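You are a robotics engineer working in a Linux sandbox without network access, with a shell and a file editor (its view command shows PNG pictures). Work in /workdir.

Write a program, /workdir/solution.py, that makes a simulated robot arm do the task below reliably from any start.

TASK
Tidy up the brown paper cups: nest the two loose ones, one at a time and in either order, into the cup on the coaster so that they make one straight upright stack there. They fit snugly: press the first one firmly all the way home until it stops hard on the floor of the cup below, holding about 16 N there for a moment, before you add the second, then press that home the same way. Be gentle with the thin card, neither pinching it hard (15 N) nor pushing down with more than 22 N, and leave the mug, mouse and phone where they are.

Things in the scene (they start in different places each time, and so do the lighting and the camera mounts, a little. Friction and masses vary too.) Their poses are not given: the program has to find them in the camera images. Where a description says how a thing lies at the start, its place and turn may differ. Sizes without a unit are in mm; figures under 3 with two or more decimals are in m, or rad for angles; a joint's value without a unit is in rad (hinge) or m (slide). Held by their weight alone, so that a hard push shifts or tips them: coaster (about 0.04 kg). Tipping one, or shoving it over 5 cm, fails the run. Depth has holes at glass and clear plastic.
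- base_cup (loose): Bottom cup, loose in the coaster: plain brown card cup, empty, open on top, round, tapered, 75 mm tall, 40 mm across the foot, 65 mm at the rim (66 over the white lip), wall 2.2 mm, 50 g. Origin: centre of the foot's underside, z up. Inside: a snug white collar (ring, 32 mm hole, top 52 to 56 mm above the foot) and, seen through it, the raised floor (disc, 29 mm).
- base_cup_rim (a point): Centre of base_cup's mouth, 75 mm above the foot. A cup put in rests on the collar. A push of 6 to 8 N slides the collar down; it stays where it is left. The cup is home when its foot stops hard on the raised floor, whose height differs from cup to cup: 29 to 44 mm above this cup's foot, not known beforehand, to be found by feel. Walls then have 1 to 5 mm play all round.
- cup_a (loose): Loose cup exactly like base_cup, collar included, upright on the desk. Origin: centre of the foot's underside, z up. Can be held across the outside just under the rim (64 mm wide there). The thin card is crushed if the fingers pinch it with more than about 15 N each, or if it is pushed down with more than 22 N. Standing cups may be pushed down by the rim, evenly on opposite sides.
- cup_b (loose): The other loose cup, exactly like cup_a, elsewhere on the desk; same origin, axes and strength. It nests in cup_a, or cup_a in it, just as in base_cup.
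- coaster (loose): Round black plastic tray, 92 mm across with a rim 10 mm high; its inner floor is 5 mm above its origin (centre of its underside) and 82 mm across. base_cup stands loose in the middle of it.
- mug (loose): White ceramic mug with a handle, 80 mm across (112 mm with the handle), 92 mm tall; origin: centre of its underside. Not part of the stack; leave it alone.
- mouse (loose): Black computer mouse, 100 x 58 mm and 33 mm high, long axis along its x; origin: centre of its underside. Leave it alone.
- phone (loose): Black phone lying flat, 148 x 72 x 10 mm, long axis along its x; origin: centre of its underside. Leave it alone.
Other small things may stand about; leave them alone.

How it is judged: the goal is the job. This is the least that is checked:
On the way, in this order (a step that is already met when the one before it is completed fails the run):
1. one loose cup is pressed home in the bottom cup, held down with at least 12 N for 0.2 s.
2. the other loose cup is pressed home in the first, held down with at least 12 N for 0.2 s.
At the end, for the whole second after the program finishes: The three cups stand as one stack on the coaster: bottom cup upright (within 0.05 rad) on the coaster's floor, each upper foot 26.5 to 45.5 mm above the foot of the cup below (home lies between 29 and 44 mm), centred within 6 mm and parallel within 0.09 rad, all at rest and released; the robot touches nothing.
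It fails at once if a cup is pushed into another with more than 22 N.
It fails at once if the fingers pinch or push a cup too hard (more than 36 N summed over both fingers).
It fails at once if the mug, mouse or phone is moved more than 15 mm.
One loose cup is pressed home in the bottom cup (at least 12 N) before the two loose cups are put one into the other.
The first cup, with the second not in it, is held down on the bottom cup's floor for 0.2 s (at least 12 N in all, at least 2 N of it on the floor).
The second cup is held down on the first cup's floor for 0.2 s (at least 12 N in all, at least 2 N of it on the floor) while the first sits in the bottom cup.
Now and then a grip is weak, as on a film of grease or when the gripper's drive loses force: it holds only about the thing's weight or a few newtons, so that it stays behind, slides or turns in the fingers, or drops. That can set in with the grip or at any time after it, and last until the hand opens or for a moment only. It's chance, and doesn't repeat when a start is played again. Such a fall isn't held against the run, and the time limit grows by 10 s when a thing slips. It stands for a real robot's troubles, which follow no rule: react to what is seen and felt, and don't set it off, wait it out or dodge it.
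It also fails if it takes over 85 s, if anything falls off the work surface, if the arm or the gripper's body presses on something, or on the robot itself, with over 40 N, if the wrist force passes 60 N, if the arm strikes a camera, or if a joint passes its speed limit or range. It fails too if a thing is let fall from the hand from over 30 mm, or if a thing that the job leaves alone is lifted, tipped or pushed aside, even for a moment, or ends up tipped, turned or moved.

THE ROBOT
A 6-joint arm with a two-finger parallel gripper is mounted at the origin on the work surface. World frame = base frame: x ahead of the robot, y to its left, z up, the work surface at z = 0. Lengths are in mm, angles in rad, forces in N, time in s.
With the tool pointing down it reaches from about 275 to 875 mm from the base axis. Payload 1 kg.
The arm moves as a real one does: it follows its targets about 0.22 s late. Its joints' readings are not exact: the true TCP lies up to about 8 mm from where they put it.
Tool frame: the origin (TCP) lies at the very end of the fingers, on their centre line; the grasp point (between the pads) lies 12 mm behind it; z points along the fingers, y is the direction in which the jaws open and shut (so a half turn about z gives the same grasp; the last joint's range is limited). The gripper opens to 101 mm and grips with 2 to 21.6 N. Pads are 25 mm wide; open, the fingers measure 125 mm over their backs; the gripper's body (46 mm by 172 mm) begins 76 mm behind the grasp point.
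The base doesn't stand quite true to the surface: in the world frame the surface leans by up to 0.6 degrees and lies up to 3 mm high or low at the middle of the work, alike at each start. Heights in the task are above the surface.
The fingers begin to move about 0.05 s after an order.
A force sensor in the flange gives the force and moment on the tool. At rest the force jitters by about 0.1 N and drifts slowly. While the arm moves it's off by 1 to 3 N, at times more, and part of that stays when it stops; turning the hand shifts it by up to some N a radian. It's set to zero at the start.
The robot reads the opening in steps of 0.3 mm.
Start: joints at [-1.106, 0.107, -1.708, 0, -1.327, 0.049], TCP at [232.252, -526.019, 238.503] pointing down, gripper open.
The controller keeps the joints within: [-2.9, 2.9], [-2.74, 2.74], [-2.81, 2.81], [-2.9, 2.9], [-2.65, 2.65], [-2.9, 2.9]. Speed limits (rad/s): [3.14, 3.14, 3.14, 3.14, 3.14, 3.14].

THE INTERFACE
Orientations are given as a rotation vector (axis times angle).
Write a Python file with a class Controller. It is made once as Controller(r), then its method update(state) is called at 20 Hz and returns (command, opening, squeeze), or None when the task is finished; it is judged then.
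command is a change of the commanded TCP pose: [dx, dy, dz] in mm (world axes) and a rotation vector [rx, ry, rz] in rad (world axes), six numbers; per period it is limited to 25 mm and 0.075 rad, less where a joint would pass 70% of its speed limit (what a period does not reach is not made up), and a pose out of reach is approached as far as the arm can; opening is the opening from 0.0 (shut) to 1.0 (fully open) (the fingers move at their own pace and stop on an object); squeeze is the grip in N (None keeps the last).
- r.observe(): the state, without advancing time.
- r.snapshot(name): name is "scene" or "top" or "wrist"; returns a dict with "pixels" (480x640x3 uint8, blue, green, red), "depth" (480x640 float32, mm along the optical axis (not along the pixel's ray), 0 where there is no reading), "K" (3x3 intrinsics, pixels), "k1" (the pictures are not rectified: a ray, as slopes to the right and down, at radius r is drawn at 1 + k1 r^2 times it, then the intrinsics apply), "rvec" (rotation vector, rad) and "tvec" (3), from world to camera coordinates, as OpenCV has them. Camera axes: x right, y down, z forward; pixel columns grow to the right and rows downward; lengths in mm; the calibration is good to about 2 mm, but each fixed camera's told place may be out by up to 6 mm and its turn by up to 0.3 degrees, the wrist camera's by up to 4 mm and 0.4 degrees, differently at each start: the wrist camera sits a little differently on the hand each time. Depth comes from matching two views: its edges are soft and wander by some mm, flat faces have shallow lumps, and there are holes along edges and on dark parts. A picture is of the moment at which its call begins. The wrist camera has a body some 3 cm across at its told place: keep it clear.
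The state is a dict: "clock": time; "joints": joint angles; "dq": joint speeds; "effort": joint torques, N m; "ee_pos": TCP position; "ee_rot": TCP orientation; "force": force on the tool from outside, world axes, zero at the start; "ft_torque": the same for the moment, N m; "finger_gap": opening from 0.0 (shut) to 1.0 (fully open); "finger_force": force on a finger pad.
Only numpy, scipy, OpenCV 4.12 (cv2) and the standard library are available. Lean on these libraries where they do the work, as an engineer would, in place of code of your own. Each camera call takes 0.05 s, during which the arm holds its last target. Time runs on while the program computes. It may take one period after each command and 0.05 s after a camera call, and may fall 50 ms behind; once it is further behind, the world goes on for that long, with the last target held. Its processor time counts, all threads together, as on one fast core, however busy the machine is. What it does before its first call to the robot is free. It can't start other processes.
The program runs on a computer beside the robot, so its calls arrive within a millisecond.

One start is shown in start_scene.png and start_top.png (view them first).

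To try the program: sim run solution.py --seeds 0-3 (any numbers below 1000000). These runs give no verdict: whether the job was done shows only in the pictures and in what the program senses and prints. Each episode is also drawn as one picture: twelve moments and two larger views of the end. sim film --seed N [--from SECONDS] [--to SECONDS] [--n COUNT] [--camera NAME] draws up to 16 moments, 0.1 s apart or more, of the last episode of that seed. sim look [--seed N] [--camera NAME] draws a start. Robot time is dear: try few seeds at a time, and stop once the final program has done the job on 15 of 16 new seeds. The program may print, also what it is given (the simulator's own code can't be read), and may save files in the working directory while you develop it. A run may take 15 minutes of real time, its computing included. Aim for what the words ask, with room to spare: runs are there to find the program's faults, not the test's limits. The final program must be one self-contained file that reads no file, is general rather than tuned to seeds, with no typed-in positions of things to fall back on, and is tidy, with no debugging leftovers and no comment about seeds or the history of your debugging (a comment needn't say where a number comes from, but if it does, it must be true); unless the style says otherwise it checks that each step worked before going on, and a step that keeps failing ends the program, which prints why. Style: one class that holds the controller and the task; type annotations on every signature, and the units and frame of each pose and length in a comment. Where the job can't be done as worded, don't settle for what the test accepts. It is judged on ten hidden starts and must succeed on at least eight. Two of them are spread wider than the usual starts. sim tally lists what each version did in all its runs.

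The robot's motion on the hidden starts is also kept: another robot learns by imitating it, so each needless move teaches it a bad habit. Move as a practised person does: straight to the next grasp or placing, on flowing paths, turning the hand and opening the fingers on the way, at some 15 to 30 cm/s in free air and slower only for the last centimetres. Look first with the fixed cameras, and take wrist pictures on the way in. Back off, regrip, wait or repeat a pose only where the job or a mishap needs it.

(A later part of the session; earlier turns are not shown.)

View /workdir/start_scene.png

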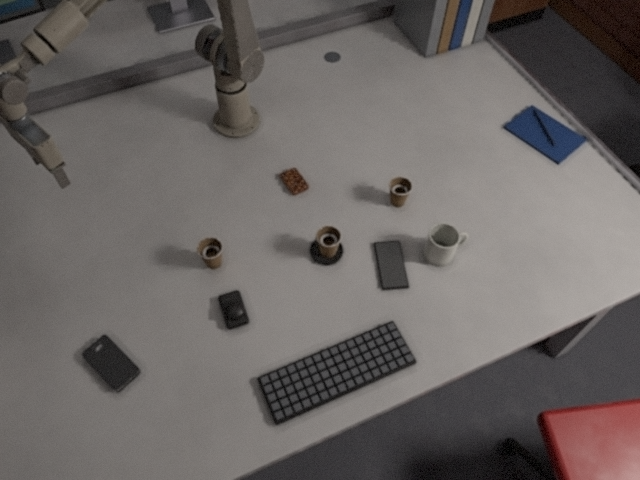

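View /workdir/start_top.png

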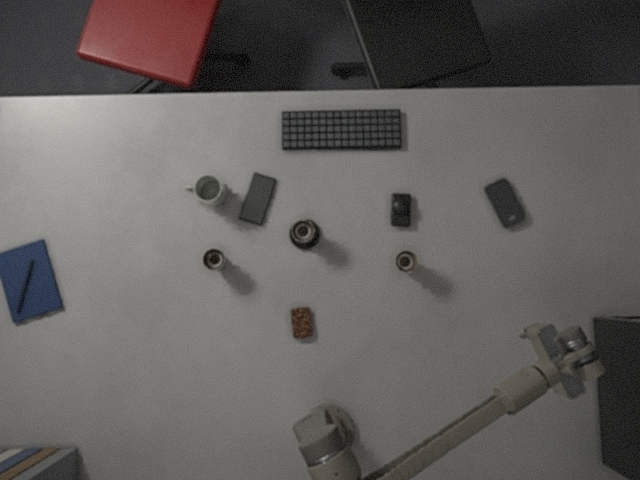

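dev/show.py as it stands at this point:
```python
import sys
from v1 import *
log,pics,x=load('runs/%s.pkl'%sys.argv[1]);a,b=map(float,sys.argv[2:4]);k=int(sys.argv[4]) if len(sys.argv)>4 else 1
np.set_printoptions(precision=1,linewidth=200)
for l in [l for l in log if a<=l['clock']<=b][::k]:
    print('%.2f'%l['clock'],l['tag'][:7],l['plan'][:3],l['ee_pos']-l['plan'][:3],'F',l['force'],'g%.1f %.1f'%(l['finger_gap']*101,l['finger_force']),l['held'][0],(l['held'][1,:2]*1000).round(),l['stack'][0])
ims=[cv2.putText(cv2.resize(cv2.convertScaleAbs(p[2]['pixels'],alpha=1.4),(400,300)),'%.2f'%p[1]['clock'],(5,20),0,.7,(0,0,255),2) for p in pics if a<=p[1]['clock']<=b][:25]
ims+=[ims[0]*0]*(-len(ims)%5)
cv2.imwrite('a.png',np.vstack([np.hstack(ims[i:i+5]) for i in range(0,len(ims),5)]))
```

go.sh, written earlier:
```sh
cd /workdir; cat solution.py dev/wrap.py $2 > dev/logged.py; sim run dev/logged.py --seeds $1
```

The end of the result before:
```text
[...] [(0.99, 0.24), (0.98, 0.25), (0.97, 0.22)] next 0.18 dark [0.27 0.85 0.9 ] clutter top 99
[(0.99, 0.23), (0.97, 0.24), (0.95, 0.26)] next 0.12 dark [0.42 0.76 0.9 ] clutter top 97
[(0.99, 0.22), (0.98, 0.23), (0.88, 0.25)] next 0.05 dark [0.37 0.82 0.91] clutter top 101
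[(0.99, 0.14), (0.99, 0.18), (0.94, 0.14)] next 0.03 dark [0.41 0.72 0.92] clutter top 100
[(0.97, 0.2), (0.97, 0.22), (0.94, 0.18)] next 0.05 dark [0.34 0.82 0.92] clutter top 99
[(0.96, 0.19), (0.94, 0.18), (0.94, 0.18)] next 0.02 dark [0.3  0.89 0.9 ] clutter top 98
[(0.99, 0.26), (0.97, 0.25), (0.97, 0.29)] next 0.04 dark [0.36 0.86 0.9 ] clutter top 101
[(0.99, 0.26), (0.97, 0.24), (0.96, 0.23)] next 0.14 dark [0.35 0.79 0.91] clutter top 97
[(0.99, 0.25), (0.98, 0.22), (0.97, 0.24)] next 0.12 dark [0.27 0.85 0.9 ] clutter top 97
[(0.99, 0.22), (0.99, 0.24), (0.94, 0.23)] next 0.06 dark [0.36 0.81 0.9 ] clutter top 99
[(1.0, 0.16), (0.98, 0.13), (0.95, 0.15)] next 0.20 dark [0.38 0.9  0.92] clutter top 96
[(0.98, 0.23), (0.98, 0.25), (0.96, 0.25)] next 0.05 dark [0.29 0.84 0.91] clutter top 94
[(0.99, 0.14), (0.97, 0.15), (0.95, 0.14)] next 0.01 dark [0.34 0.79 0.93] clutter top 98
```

```bash
cd /workdir; rm dev/old/*5[79]*.pkl.* 2>/dev/null; mv dev/runs/* dev/old; bash dev/go.sh 9-10 dev/f_drop2.py; bash dev/go.sh 12-14 dev/f_drop2.py
```

```text
seed 9: ran (52.93 s, 0.38 s of it while the program computed)
  peaks (forces smoothed over 0.04 s; joint_speed as a share of its limit): {'wrist_N': 15.15, 'joint_speed': 0.42}
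  printed:
    DROP 3.3
     3.7 carry False [ -0.94  -0.08 -17.93  -0.03  -0.    -1.  ]
     5.2 go_and_look None 
     5.5 find_cup None [ 494.04 -365.     32.99   -0.25   -0.95    0.16]
    5.5 s: the cup is not home yet; going on from where it is.
     15.4 stand_on_desk None 
     15.6 find_cup None [ 499.9  -331.68   78.64   -0.02    0.01    1.  ]
    15.6 s: the cup is not home yet; going on from where it is.
     20.1 carry True [ -0.6   -0.22 -15.97  -0.04  -0.02  -1.  ]
       press True dur 5.1 rest -0.6 peak 15.8 held 1.10s slide~6.6 contact-margin 9.8 dev 1.1 tips over rim 14.6 gap 62.6->62.2
     25.6 find_cup None [609.18 -70.69 118.24  -0.03   0.01   1.  ]
       home True [-2.94 -2.47 36.82] lean 0.008 floors [36.92 36.54] wedged False
    DROP 30.4167
     30.9 carry False [-0.98 -0.38 -9.94 -0.02  0.01 -1.  ]
     31.8 find_cup None [623.01 108.35  32.41   0.44   0.88   0.16]
    31.8 s: the cup is not home yet; going on from where it is.
     41.9 stand_on_desk None 
     42.1 find_cup None [602.03  79.92  76.01  -0.02   0.     1.  ]
    42.1 s: the cup is not home yet; going on from where it is.
     46.1 carry True [ -1.16  -0.14 -17.87  -0.02  -0.    -1.  ]
       press True dur 4.5 rest -0.9 peak 16.1 held 1.05s slide~6.9 contact-margin 7.6 dev 1.6 tips over rim 20.4 gap 62.6->62.6
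     51.1 find_cup None [608.31 -71.09 156.49  -0.03   0.     1.  ]
       home True [-1.78  0.02 38.57] lean 0.011 floors [38.76 38.81] wedged False
    Done: three cups stand in one stack.
    /workdir/dev/runs/16148176.pkl
seed 10: ran (39.48 s, 0.33 s of it while the program computed)
  peaks (forces smoothed over 0.04 s; joint_speed as a share of its limit): {'wrist_N': 15.03, 'joint_speed': 0.4}
  printed:
    DROP 3.5
     3.9 carry False [ -0.58  -0.2  -18.11  -0.03   0.    -1.  ]
     5.4 go_and_look None 
     5.7 find_cup None [ 512.21 -279.4    33.04    0.12   -0.98    0.16]
    5.7 s: the cup is not home yet; going on from where it is.
     15.1 stand_on_desk None 
     15.3 find_cup None [ 506.39 -246.46   78.65   -0.02    0.01    1.  ]
    15.3 s: the cup is not home yet; going on from where it is.
     19.6 carry True [ -0.92  -0.3  -17.94  -0.03  -0.    -1.  ]
       press True dur 4.7 rest -0.5 peak 16.0 held 1.10s slide~6.7 contact-margin 6.6 dev 2.2 tips over rim 12.6 gap 64.1->64.1
     24.6 find_cup None [525.36  -4.01 111.92  -0.03  -0.     1.  ]
       home True [-1.8  -0.38 31.14] lean 0.009 floors [31.04 31.02] wedged False
    DROP 28.3667
     28.9 carry False [ -0.7   -0.14 -18.03  -0.02   0.01  -1.  ]
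     30.2 find_cup None [533.53 122.29  75.85  -0.02   0.     1.  ]
    30.2 s: the cup is not home yet; going on from where it is.
     33.3 carry True [ -1.01  -0.17 -17.79  -0.03   0.    -1.  ]
       press True dur 4.0 rest -0.2 peak 15.8 held 0.90s slide~6.4 contact-margin 5.0 dev 2.2 tips over rim 22.7 gap 64.1->64.1
     37.6 find_cup None [524.06  -3.82 152.2   -0.03  -0.     1.  ]
       home True [-1.9  -0.25 40.68] lean 0.010 floors [40.36 40.54 40.42] wedged False
    Done: three cups stand in one stack.
    /workdir/dev/runs/16091394.pkl
seed 9 drawn, picture: /workdir/pics/film_26_9.png
seed 10 drawn, picture: /workdir/pics/film_26_10.png
2 run
seed 12: ran (40.84 s, 0.44 s of it while the program computed)
  peaks (forces smoothed over 0.04 s; joint_speed as a share of its limit): {'wrist_N': 14.7, 'joint_speed': 0.44}
  printed:
    DROP 3.9583
     4.4 carry False [ -0.48  -0.18 -18.14  -0.02  -0.01  -1.  ]
     4.8 find_cup None [ 497.49 -226.4    77.26   -0.01   -0.01    1.  ]
    4.8 s: the cup is not home yet; going on from where it is.
     8.8 carry True [ -1.06  -0.21 -18.17  -0.02  -0.01  -1.  ]
       press True dur 5.0 rest -0.2 peak 15.5 held 1.20s slide~6.5 contact-margin 5.4 dev 1.7 tips over rim 13.1 gap 64.1->64.1
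     14.1 find_cup None [585.25 122.56 114.34  -0.03  -0.01   1.  ]
       home True [-1.54 -0.67 31.91] lean 0.012 floors [32.37 31.99] wedged False
    DROP 16.6583
     17.1 carry False [ -1.4   -0.73 -10.27  -0.     0.01  -1.  ]
     19.7 go_and_look None 
     20.0 find_cup None [450.38 262.13  31.5   -0.79   0.59   0.15]
    20.0 s: the cup is not home yet; going on from where it is.
     29.8 stand_on_desk None 
     30.0 find_cup None [476.96 240.67  72.52  -0.02  -0.     1.  ]
    30.0 s: the cup is not home yet; going on from where it is.
     33.9 carry True [ -0.62  -0.14 -17.73  -0.03  -0.    -1.  ]
       press True dur 4.7 rest -0.5 peak 15.8 held 0.95s slide~6.7 contact-margin 5.5 dev 1.5 tips over rim 15.8 gap 64.1->64.1
     38.9 find_cup None [583.99 122.67 148.64  -0.02  -0.01   1.  ]
       home True [-1.66 -0.64 33.97] lean 0.009 floors [34.22 34.27 34.05] wedged False
    Done: three cups stand in one stack.
    /workdir/dev/runs/16207414.pkl
seed 13: ran (54.78 s, 0.53 s of it while the program computed)
  peaks (forces smoothed over 0.04 s; joint_speed as a share of its limit): {'wrist_N': 15.09, 'joint_speed': 0.73}
  printed:
    DROP 3.7
     4.2 carry False [ -0.9   -0.4  -17.92  -0.03  -0.01  -1.  ]
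     6.7 go_and_look None 
     7.0 find_cup None [ 489.46 -249.97   36.28   -0.25   -0.96    0.16]
    7.0 s: the cup is not home yet; going on from where it is.
     17.5 stand_on_desk None 
     17.7 find_cup None [ 494.54 -220.05   80.56   -0.02    0.01    1.  ]
    17.7 s: the cup is not home yet; going on from where it is.
     21.8 carry True [ -0.8   -0.36 -17.54  -0.03  -0.01  -1.  ]
       press True dur 4.5 rest -0.3 peak 15.8 held 0.95s slide~6.4 contact-margin 5.1 dev 2.0 tips over rim 14.4 gap 63.8->63.8
     26.6 find_cup None [550.46 -33.6  117.23  -0.03   0.01   1.  ]
       home True [-1.74 -0.04 32.97] lean 0.008 floors [33.5  33.07] wedged False
    DROP 31.025
     31.4 carry False [ -0.88  -0.25 -17.97  -0.03   0.    -1.  ]
     32.1 find_cup None [632.06 -17.03  37.68   0.6   -0.78   0.17]
    32.1 s: the cup is not home yet; going on from where it is.
     34.9 pick False 
     35.3 find_cup None [632.47 -20.27  34.53   0.6   -0.78   0.19]
    35.3 s: the cup is not home yet; going on from where it is.
     43.1 stand_on_desk None 
     43.3 find_cup None [575.31 353.38  77.1   -0.02  -0.     1.  ]
    43.3 s: the cup is not home yet; going on from where it is.
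     48.3 carry True [ -0.54  -0.3  -17.51  -0.02   0.    -1.  ]
       press True dur 4.2 rest -0.4 peak 15.7 held 0.95s slide~6.8 contact-margin 6.7 dev 2.0 tips over rim 17.7 gap 64.1->64.1
     52.9 find_cup None [543.77 -33.07 152.9   -0.03   0.01   1.  ]
       home True [-1.71 -0.09 35.85] lean 0.010 floors [36.03 36.26] wedged False
    Done: three cups stand in one stack.
    /workdir/dev/runs/16237262.pkl
seed 14: ran (35.24 s, 2.39 s of it while the program computed)
  peaks (forces smoothed over 0.04 s; joint_speed as a share of its limit): {'wrist_N': 30.58, 'joint_speed': 0.37}
  printed:
    DROP 4.1167
     4.6 carry False [ -0.8   -0.37 -18.05  -0.03  -0.    -1.  ]
     5.1 find_cup None [ 577.51 -147.39   74.7    -0.02   -0.01    1.  ]
    5.1 s: the cup is not home yet; going on from where it is.
     8.2 carry True [ -0.85  -0.32 -18.49  -0.02  -0.    -1.  ]
       press True dur 4.7 rest -0.5 peak 15.7 held 1.00s slide~6.6 contact-margin 4.2 dev 2.5 tips over rim 10.2 gap 64.1->64.1
     13.3 find_cup None [582.67  27.91 109.77  -0.03  -0.01   1.  ]
       home True [-1.2  -0.73 29.15] lean 0.009 floors [29.55 29.04] wedged False
    DROP 16.7167
     17.1 carry False [ -0.9   -0.26 -18.3   -0.02  -0.    -1.  ]
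     19.1 go_and_look None 
     19.4 find_cup None [518.31 -14.1   30.62  -0.    -0.99   0.16]
    19.4 s: the cup is not home yet; going on from where it is.
     23.7 pick False 
     26.1 go_and_look None 
     26.9 go_and_look None 
     27.6 go_and_look None 
     28.2 go_and_look None 
     29.0 go_and_look None 
     29.6 go_and_look None 
     30.4 go_and_look None 
     31.0 go_and_look None 
     31.8 go_and_look None 
     32.5 go_and_look None 
     33.1 go_and_look None 
     33.9 go_and_look None 
    Stopped: a cup cannot be found standing or lying at rest.
    /workdir/dev/runs/16210933.pkl
seed 12 drawn, picture: /workdir/pics/film_29_12.png
seed 13 drawn, picture: /workdir/pics/film_29_13.png
seed 14 drawn, picture: /workdir/pics/film_29_14.png
3 run
```

```bash
cd /workdir/dev; python3 show.py 16237262 31.5 44 6; cp a.png c.png; python3 show.py 16210933 19 27 3; cd ..; sim film --seed 14 --from 17 --to 26 --n 16 --camera scene
```

View /workdir/dev/a.png

View /workdir/dev/c.png

```text
31.52 carry [550.2 -19.  195.5] [ 3.4 22.8  6. ] F [ 2.1 -4.4 -0.8] g44.1 0.0 [ -0.9  -0.3 -18. ] [-26.   2.] [550.5 -33.6 117.7]
31.88 find_cu [550.2 -19.  195.5] [0.5 1.9 1.5] F [ 2.  -4.1  0.4] g88.2 0.0 [ -0.9  -0.3 -18. ] [-26.   2.] [550.5 -33.6 117.8]
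32.23 pick [551.5 -18.8 194.5] [-1.2  0.2  1. ] F [ 2.6 -4.1  0.6] g90.1 0.0 [ -0.9  -0.3 -18. ] [-26.   2.] [550.5 -33.6 117.9]
32.52 pick [560.6 -17.1 187. ] [-6.6 -1.   4.9] F [ 2.3 -3.9  0.7] g90.1 0.0 [ -0.9  -0.3 -18. ] [-26.   2.] [550.5 -33.6 117.9]
32.83 pick [575.5 -14.3 174.9] [-10.1  -2.2   7.8] F [ 2.  -3.8  0.4] g90.1 0.0 [ -0.9  -0.3 -18. ] [-26.   2.] [550.5 -33.6 117.9]
33.12 pick [592.6 -11.1 160.8] [-11.3  -2.9   8. ] F [ 1.4 -3.9  0.2] g90.1 0.0 [ -0.9  -0.3 -18. ] [-26.   2.] [550.5 -33.6 117.9]
33.42 pick [608.6  -8.2 147.5] [-10.1  -3.1   6. ] F [ 2.  -5.1 -0.2] g90.1 0.0 [ -0.9  -0.3 -18. ] [-26.   2.] [550.5 -33.6 117.9]
33.83 pick [622.4  -7.5 128.3] [-5.5 -1.3  4.9] F [ 2.9 -4.8 -0.3] g90.1 0.0 [ -0.9  -0.3 -18. ] [-26.   2.] [550.5 -33.6 116.2]
34.12 pick [623.8  -8.3 125.9] [-1.1 -0.5 -1.1] F [ 3.5 -4.8  0.4] g90.1 0.0 [ -0.9  -0.3 -18. ] [-26.   2.] [550.5 -33.6 116.2]
34.42 pick [623.8  -8.3 109.2] [ 0.3  0.  16.8] F [ 2.9 -4.4  0.3] g90.1 0.0 [ -0.9  -0.3 -18. ] [-26.   2.] [550.5 -33.6 115.8]
34.77 pick [623.7  -8.6  53.7] [ 4. -0. 41.] F [ 4.4 -3.6  3.1] g90.1 0.0 [ -0.9  -0.3 -18. ] [-26.   2.] [550.5 -33.6 115.8]
35.22 pick [623.6  -8.7  79.6] [ -4.1   0.7 -41.9] F [ 3.7 -4.6 -2.2] g90.1 0.0 [ -0.9  -0.3 -18. ] [-26.   2.] [550.5 -33.6 115.4]
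35.73 pick [623.7  -8.8  90.1] [ 0.8 -0.1 -5.8] F [ 3.7 -4.6  0.5] g90.1 0.0 [ -0.9  -0.3 -18. ] [-26.   2.] [550.5 -33.6 115.4]
36.03 pick [623.7  -8.8  88.5] [-0.1  0.2  0.6] F [ 3.8 -4.9 -0.4] g90.1 0.0 [ -0.9  -0.3 -18. ] [-26.   2.] [550.5 -33.6 115.4]
36.38 pick [623.7  -8.7  36.2] [ 1.5 -0.2 34. ] F [ 3.6 -4.5  0.4] g90.1 0.0 [ -0.9  -0.3 -18. ] [-26.   2.] [550.5 -33.6 115.6]
36.68 pick [623.7  -8.7  24.1] [-1.4 -0.2  5.5] F [ 3.5 -4.   0.3] g90.1 0.0 [ -0.9  -0.3 -18. ] [-26.   2.] [550.5 -33.6 115.6]
36.98 pick [623.7  -8.7  24.1] [-0.1 -0.   1. ] F [ 3.4 -4.4  0.3] g67.6 0.0 [ -0.9  -0.3 -18. ] [-26.   2.] [550.5 -33.6 115.6]
37.33 stand_o [623.7  -8.7  72.4] [ -1.6   0.1 -39.3] F [ 2.5 -4.3 -1.6] g64.1 11.9 [  5.6  -0.3 -17.1] [635.   0.] [550.5 -33.6 115.1]
37.68 stand_o [623.6  -8.7 170.3] [  0.   -0.  -59.1] F [ 4.  -4.5 -1.7] g63.8 11.8 [  8.9  -0.3 -13.6] [574.   1.] [550.5 -33.6 115.2]
38.03 stand_o [621.8   2.3 195.6] [  2.   -9.  -10.6] F [ 3.3 -4.7 -0.5] g63.8 11.8 [  8.8  -0.3 -13.6] [583.  -5.] [550.5 -33.6 115.7]
38.38 stand_o [616.8  38.6 195.6] [  2.8 -22.8  -1.6] F [ 3.3 -5.1 -1.2] g63.8 11.8 [  8.8  -0.3 -13.6] [585.  -4.] [550.5 -33.6 116.1]
38.73 stand_o [609.7  92.4 195.6] [  3.7 -32.8  -0.1] F [ 2.4 -4.8  0.8] g63.8 11.9 [  8.7  -0.4 -13.6] [584.  -9.] [550.5 -33.6 116.4]
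39.08 stand_o [601.3 156.  195.6] [  3.3 -38.8   0.5] F [ 1.9 -3.2 -0.8] g63.8 11.9 [  8.8  -0.4 -13.7] [591. -11.] [550.5 -33.6 117. ]
39.43 stand_o [592.8 221.5 195.6] [  2.2 -41.1   0.4] F [ 0.3 -3.4 -1.7] g63.8 11.9 [  8.8  -0.3 -13.5] [600.  -4.] [550.5 -33.6 117.6]
39.78 stand_o [585.1 280.9 195.6] [  1.  -38.9  -0. ] F [-1.6 -2.6 -1.9] g63.8 11.9 [  8.9  -0.3 -13.7] [606.  -4.] [550.5 -33.6 118. ]
40.13 stand_o [579.4 326.4 192.8] [  0.4 -30.1   3.9] F [-1.8 -2.9 -2.5] g63.8 11.9 [  8.8  -0.3 -13.5] [614.  -5.] [550.5 -33.6 118. ]
40.48 stand_o [576.7 350.  175.5] [ -1.  -15.3  11.9] F [-1.8 -2.7 -3.1] g63.8 11.9 [  8.9  -0.3 -13.6] [623.  -8.] [550.5 -33.6 117.6]
40.83 stand_o [576.7 351.8 173.2] [-1.4 -1.9  2.9] F [-1.9 -2.8 -4.1] g63.8 11.9 [  9.   -0.3 -13.8] [624. -11.] [550.5 -33.6 117. ]
41.13 stand_o [576.7 351.8 172.5] [-0.1 -0.5  1.2] F [-2.  -2.8 -3.6] g63.8 11.9 [  9.   -0.3 -13.8] [624. -11.] [550.5 -33.6 117. ]
41.43 stand_o [576.7 351.8 145.7] [ 0.3  0.6 20. ] F [-2.1 -3.  -2.6] g63.8 11.9 [  9.   -0.3 -13.8] [624. -11.] [550.5 -33.6 117. ]
41.73 stand_o [576.7 351.8 102.1] [ 0.1  0.4 29. ] F [-1.7 -2.7 -3.9] g63.8 11.9 [  9.   -0.3 -13.8] [624. -11.] [550.5 -33.6 117. ]
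42.03 stand_o [576.7 351.8  71.6] [-0.   0.2 18.6] F [-1.9 -3.1 -3.7] g63.8 11.9 [  9.   -0.3 -13.8] [624. -11.] [550.5 -33.6 117. ]
42.33 stand_o [576.7 351.8  65.9] [0.2 0.4 5.8] F [-1.9 -2.7 -3.3] g63.8 11.9 [  9.   -0.3 -13.8] [624. -11.] [550.5 -33.6 117. ]
42.63 stand_o [576.7 351.8  61.4] [0.2 0.3 4.5] F [-2.  -3.1 -3.6] g63.8 11.9 [  9.   -0.3 -13.8] [624. -11.] [550.5 -33.6 117. ]
42.93 stand_o [576.7 351.8  56.9] [0.2 0.1 4.3] F [-2.3 -2.8 -2. ] g63.8 11.9 [  9.   -0.3 -13.8] [624. -11.] [550.5 -33.6 117. ]
43.23 pick [576.7 351.8  61.2] [-0.4  0.8 -5. ] F [-1.8 -1.7 -3.4] g72.9 0.0 [  9.   -0.3 -13.8] [624. -11.] [550.5 -33.6 115.9]
43.58 pick [576.7 351.8 105.9] [ -1.5  -2.5 -35.5] F [-1.3 -3.1 -3.7] g90.1 0.0 [  9.   -0.3 -13.8] [624. -11.] [550.5 -33.6 115.9]
43.88 pick [576.5 352.  121.5] [ 0.2 -0.1 -7.8] F [-2.3 -3.4 -3. ] g90.1 0.0 [  9.   -0.3 -13.8] [624. -11.] [550.5 -33.6 115.9]
19.00 go_and_ [516.6  22.  140.4] [-8.7 -1.7 -7. ] F [ 1.   0.2 -0.9] g90.1 0.0 [ -0.9  -0.3 -18.3] [-23.  -0.] [582.7  27.9 109.9]
19.30 go_and_ [516.6  22.  140.4] [-9.7 -2.  -7.9] F [ 1.8  0.3 -0.2] g90.1 0.0 [ -0.9  -0.3 -18.3] [-23.  -0.] [582.7  27.9 109.5]
19.59 pick [516.6  21.7 140.2] [-10.   -1.7  -7.8] F [ 1.6  0.7 -0.1] g90.1 0.0 [ -0.9  -0.3 -18.3] [-23.  -0.] [582.7  27.9 109.6]
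19.74 pick [516.6  21.1 139.9] [-10.1  -1.4  -7.7] F [ 1.5  0.3 -0.4] g90.1 0.0 [ -0.9  -0.3 -18.3] [-23.  -0.] [582.7  27.9 109.6]
19.89 pick [516.7  20.2 139.3] [-10.5  -1.1  -7.8] F [1.7 0.7 0.4] g90.1 0.0 [ -0.9  -0.3 -18.3] [-23.  -0.] [582.7  27.9 109.6]
20.04 pick [516.8  19.1 138.7] [-11.   -0.8  -7.7] F [ 1.2  0.9 -0.3] g90.1 0.0 [ -0.9  -0.3 -18.3] [-23.  -0.] [582.7  27.9 109.6]
20.19 pick [516.9  17.8 137.9] [-10.4  -0.5  -7. ] F [ 1.   0.6 -0.5] g90.1 0.0 [ -0.9  -0.3 -18.3] [-23.  -0.] [582.7  27.9 109.6]
20.34 pick [517.   16.4 137. ] [-10.4  -0.4  -7.1] F [ 1.  -0.1 -1. ] g90.1 0.0 [ -0.9  -0.3 -18.3] [-23.  -0.] [582.7  27.9 109.6]
20.49 pick [517.2  14.8 136.1] [-10.4  -0.3  -7. ] F [ 0.4  0.8 -0.6] g90.1 0.0 [ -0.9  -0.3 -18.3] [-23.  -0.] [582.7  27.9 109.6]
20.64 pick [517.3  13.1 135.1] [-10.4  -0.3  -7. ] F [1.1 1.  0. ] g90.1 0.0 [ -0.9  -0.3 -18.3] [-23.  -0.] [582.7  27.9 109.6]
20.79 pick [517.4  11.4 134.1] [-10.4  -0.4  -7. ] F [-0.1  0.7 -0.9] g90.1 0.0 [ -0.9  -0.3 -18.3] [-23.  -0.] [582.7  27.9 109.6]
20.94 pick [517.6   9.7 133.1] [-10.3  -0.5  -7.1] F [ 0.7  0.2 -0.3] g90.1 0.0 [ -0.9  -0.3 -18.3] [-23.  -0.] [582.7  27.9 109.6]
21.09 pick [517.7   8.1 132.1] [-10.2  -0.7  -7.3] F [ 0.7  1.5 -0.8] g90.1 0.0 [ -0.9  -0.3 -18.3] [-23.  -0.] [582.7  27.9 109.6]
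21.24 pick [517.9   6.5 131.1] [-10.2  -1.   -7.5] F [-0.5  1.3 -0.6] g90.1 0.0 [ -0.9  -0.3 -18.3] [-23.  -0.] [582.7  27.9 109.6]
21.39 pick [518.    5.  130.2] [-10.   -1.3  -7.7] F [ 0.1  1.3 -0.6] g90.1 0.0 [ -0.9  -0.3 -18.3] [-23.  -0.] [582.7  27.9 109.6]
21.54 pick [518.1   3.7 129.4] [-9.9 -1.6 -7.9] F [-0.5  0.9 -0.9] g90.1 0.0 [ -0.9  -0.3 -18.3] [-23.  -0.] [582.7  27.9 109.6]
21.69 pick [518.2   2.5 128.3] [-9.7 -2.  -7.8] F [ 0.1  1.3 -0.1] g90.1 0.0 [ -0.9  -0.3 -18.3] [-23.  -0.] [582.7  27.9 109.6]
21.89 pick [518.4   1.1 123.6] [-9.6 -2.6 -5.2] F [ 0.4  1.3 -0.2] g90.1 0.0 [ -0.9  -0.3 -18.3] [-23.  -0.] [582.7  27.9 109.6]
22.09 pick [519.6  -2.6 118.7] [-10.8   0.2  -4. ] F [ 0.1  1.2 -0.6] g90.1 0.0 [ -0.9  -0.3 -18.3] [-23.  -0.] [582.7  27.9 109.5]
22.24 pick [519.9  -4.  117.6] [-10.4  -0.1  -5.8] F [-0.4  1.5 -0.3] g90.1 0.0 [ -0.9  -0.3 -18.3] [-23.  -0.] [582.7  27.9 109.5]
22.39 pick [519.9  -4.  117.6] [-10.2  -1.3  -7.7] F [-0.4  1.9  0. ] g90.1 0.0 [ -0.9  -0.3 -18.3] [-23.  -0.] [582.7  27.9 109.5]
22.54 pick [510.   -5.8 109.8] [0. 0. 0.] F [-0.2  1.8 -0.3] g90.1 0.0 [ -0.9  -0.3 -18.3] [-23.  -0.] [582.7  27.9 109.5]
22.69 pick [512.2  -5.4 111.5] [-2.1 -0.5 -1.7] F [ 0.3  1.  -0. ] g90.1 0.0 [ -0.9  -0.3 -18.3] [-23.  -0.] [582.7  27.9 109.5]
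22.84 pick [516.4  -4.6 114.9] [-4.9 -1.4 -3.9] F [-0.4  1.4 -0.1] g90.1 0.0 [ -0.9  -0.3 -18.3] [-23.  -0.] [582.7  27.9 109.5]
22.99 pick [519.6  -4.1 117.4] [-4.6 -1.5 -3.8] F [-0.2  1.8 -0.9] g90.1 0.0 [ -0.9  -0.3 -18.3] [-23.  -0.] [582.7  27.9 109.5]
23.14 pick [519.9  -4.  117.6] [-1.7 -0.8 -1.6] F [-0.5  1.4 -0.6] g90.1 0.0 [ -0.9  -0.3 -18.3] [-23.  -0.] [582.7  27.9 109.5]
23.29 pick [519.9  -4.  117.6] [-0.7 -0.4 -0.8] F [-0.6  1.2 -0.4] g90.1 0.0 [ -0.9  -0.3 -18.3] [-23.  -0.] [582.7  27.9 109.5]
23.44 pick [519.9  -4.  100.3] [-0.3 -0.2 16.4] F [-0.9  1.7 -0.1] g90.1 0.0 [ -0.9  -0.3 -18.3] [-23.  -0.] [582.7  27.9 109.5]
23.64 pick [519.9  -4.1  73.2] [ 2.5  0.  37. ] F [-2.3 -0.5  9.6] g90.1 4.4 [ -0.9  -0.3 -18.3] [-23.  -0.] [582.7  27.9 109.5]
23.93 find_cu [519.8  -4.1 113.1] [  3.   -2.  -39.7] F [-1.5  2.8 -2.5] g90.1 0.0 [ -0.9  -0.3 -18.3] [-23.  -0.] [582.7  27.9 109.5]
24.21 find_cu [519.8  -4.1 113.1] [ 2.7 -0.9 -5.1] F [-0.4  1.7 -1.3] g90.1 0.0 [ -0.9  -0.3 -18.3] [-23.  -0.] [582.7  27.9 109.2]
24.57 go_and_ [524.   -2.6 128.3] [ -4.2  -1.7 -16.2] F [-0.1  1.4 -0.4] g90.1 0.0 [ -0.9  -0.3 -18.3] [-23.  -0.] [582.7  27.9 109.5]
24.72 go_and_ [534.3   1.4 137.4] [-14.   -4.3 -18.2] F [-1.4  1.7 -1.5] g90.1 0.0 [ -0.9  -0.3 -18.3] [-23.  -0.] [582.7  27.9 109.5]
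24.87 go_and_ [549.1   7.1 138. ] [-17.3  -7.4  -5.4] F [-0.3  0.5  0.1] g90.1 0.0 [ -0.9  -0.3 -18.3] [-23.  -0.] [582.7  27.9 109.5]
25.02 go_and_ [566.8  13.8 138. ] [-23.5  -8.9  -2.1] F [-0.7  2.  -1. ] g90.1 0.0 [ -0.9  -0.3 -18.3] [-23.  -0.] [582.7  27.9 109.5]
25.17 go_and_ [585.6  21.  138. ] [-26.8  -9.7  -1. ] F [ 0.   0.6 -0.4] g90.1 0.0 [ -0.9  -0.3 -18.3] [-23.  -0.] [582.7  27.9 109.5]
25.32 go_and_ [603.8  28.  138. ] [-27.5  -9.7  -0.1] F [ 0.2  0.5 -0.5] g90.1 0.0 [ -0.9  -0.3 -18.3] [-23.  -0.] [582.7  27.9 109.5]
25.47 go_and_ [619.8  34.1 138. ] [-26.1  -8.5  -0.3] F [ 0.2 -0.4 -1. ] g90.1 0.0 [ -0.9  -0.3 -18.3] [-23.  -0.] [582.7  27.9 109.5]
25.62 go_and_ [631.9  38.7 138. ] [-21.8  -6.4  -0.4] F [-0.7  0.7 -0.9] g90.1 0.0 [ -0.9  -0.3 -18.3] [-23.  -0.] [582.7  27.9 109.5]
25.77 go_and_ [638.4  41.2 138. ] [-15.   -3.1  -0.6] F [-0.9  0.4 -0.5] g90.1 0.0 [ -0.9  -0.3 -18.3] [-23.  -0.] [582.7  27.9 109.5]
25.92 go_and_ [639.1  41.4 138. ] [-7.   0.4 -0.7] F [ 0.3  0.9 -0.7] g90.1 0.0 [ -0.9  -0.3 -18.3] [-23.  -0.] [582.7  27.9 109.5]
26.07 go_and_ [639.1  41.4 138. ] [-2.8  0.2 -0.5] F [-0.3  0.  -0.3] g90.1 0.0 [ -0.9  -0.3 -18.3] [-23.  -0.] [582.7  27.9 110.1]
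26.38 go_and_ [688.8  58.  140.6] [-49.  -16.4  -2.5] F [-2.3 -0.5 -0.2] g90.1 0.0 [ -0.9  -0.3 -18.3] [-23.  -0.] [582.7  27.9 110.1]
26.52 go_and_ [725.7  70.2 142.1] [-53.9 -18.7  -1.9] F [-1.2  0.9  0.1] g90.1 0.0 [ -0.9  -0.3 -18.3] [-23.  -0.] [582.7  27.9 110.1]
26.68 go_and_ [734.5  73.1 142.2] [-25.8  -9.4  -2.2] F [ 1.   0.4 -1. ] g90.1 0.0 [ -0.9  -0.3 -18.3] [-23.  -0.] [582.7  27.9 110.1]
26.82 go_and_ [734.5  73.1 142.2] [-8.5 -3.2 -3.5] F [-0.6  0.2 -0.6] g90.1 0.0 [ -0.9  -0.3 -18.3] [-23.  -0.] [582.7  27.9 110.1]
picture: /workdir/pics/part_2_14.png
```

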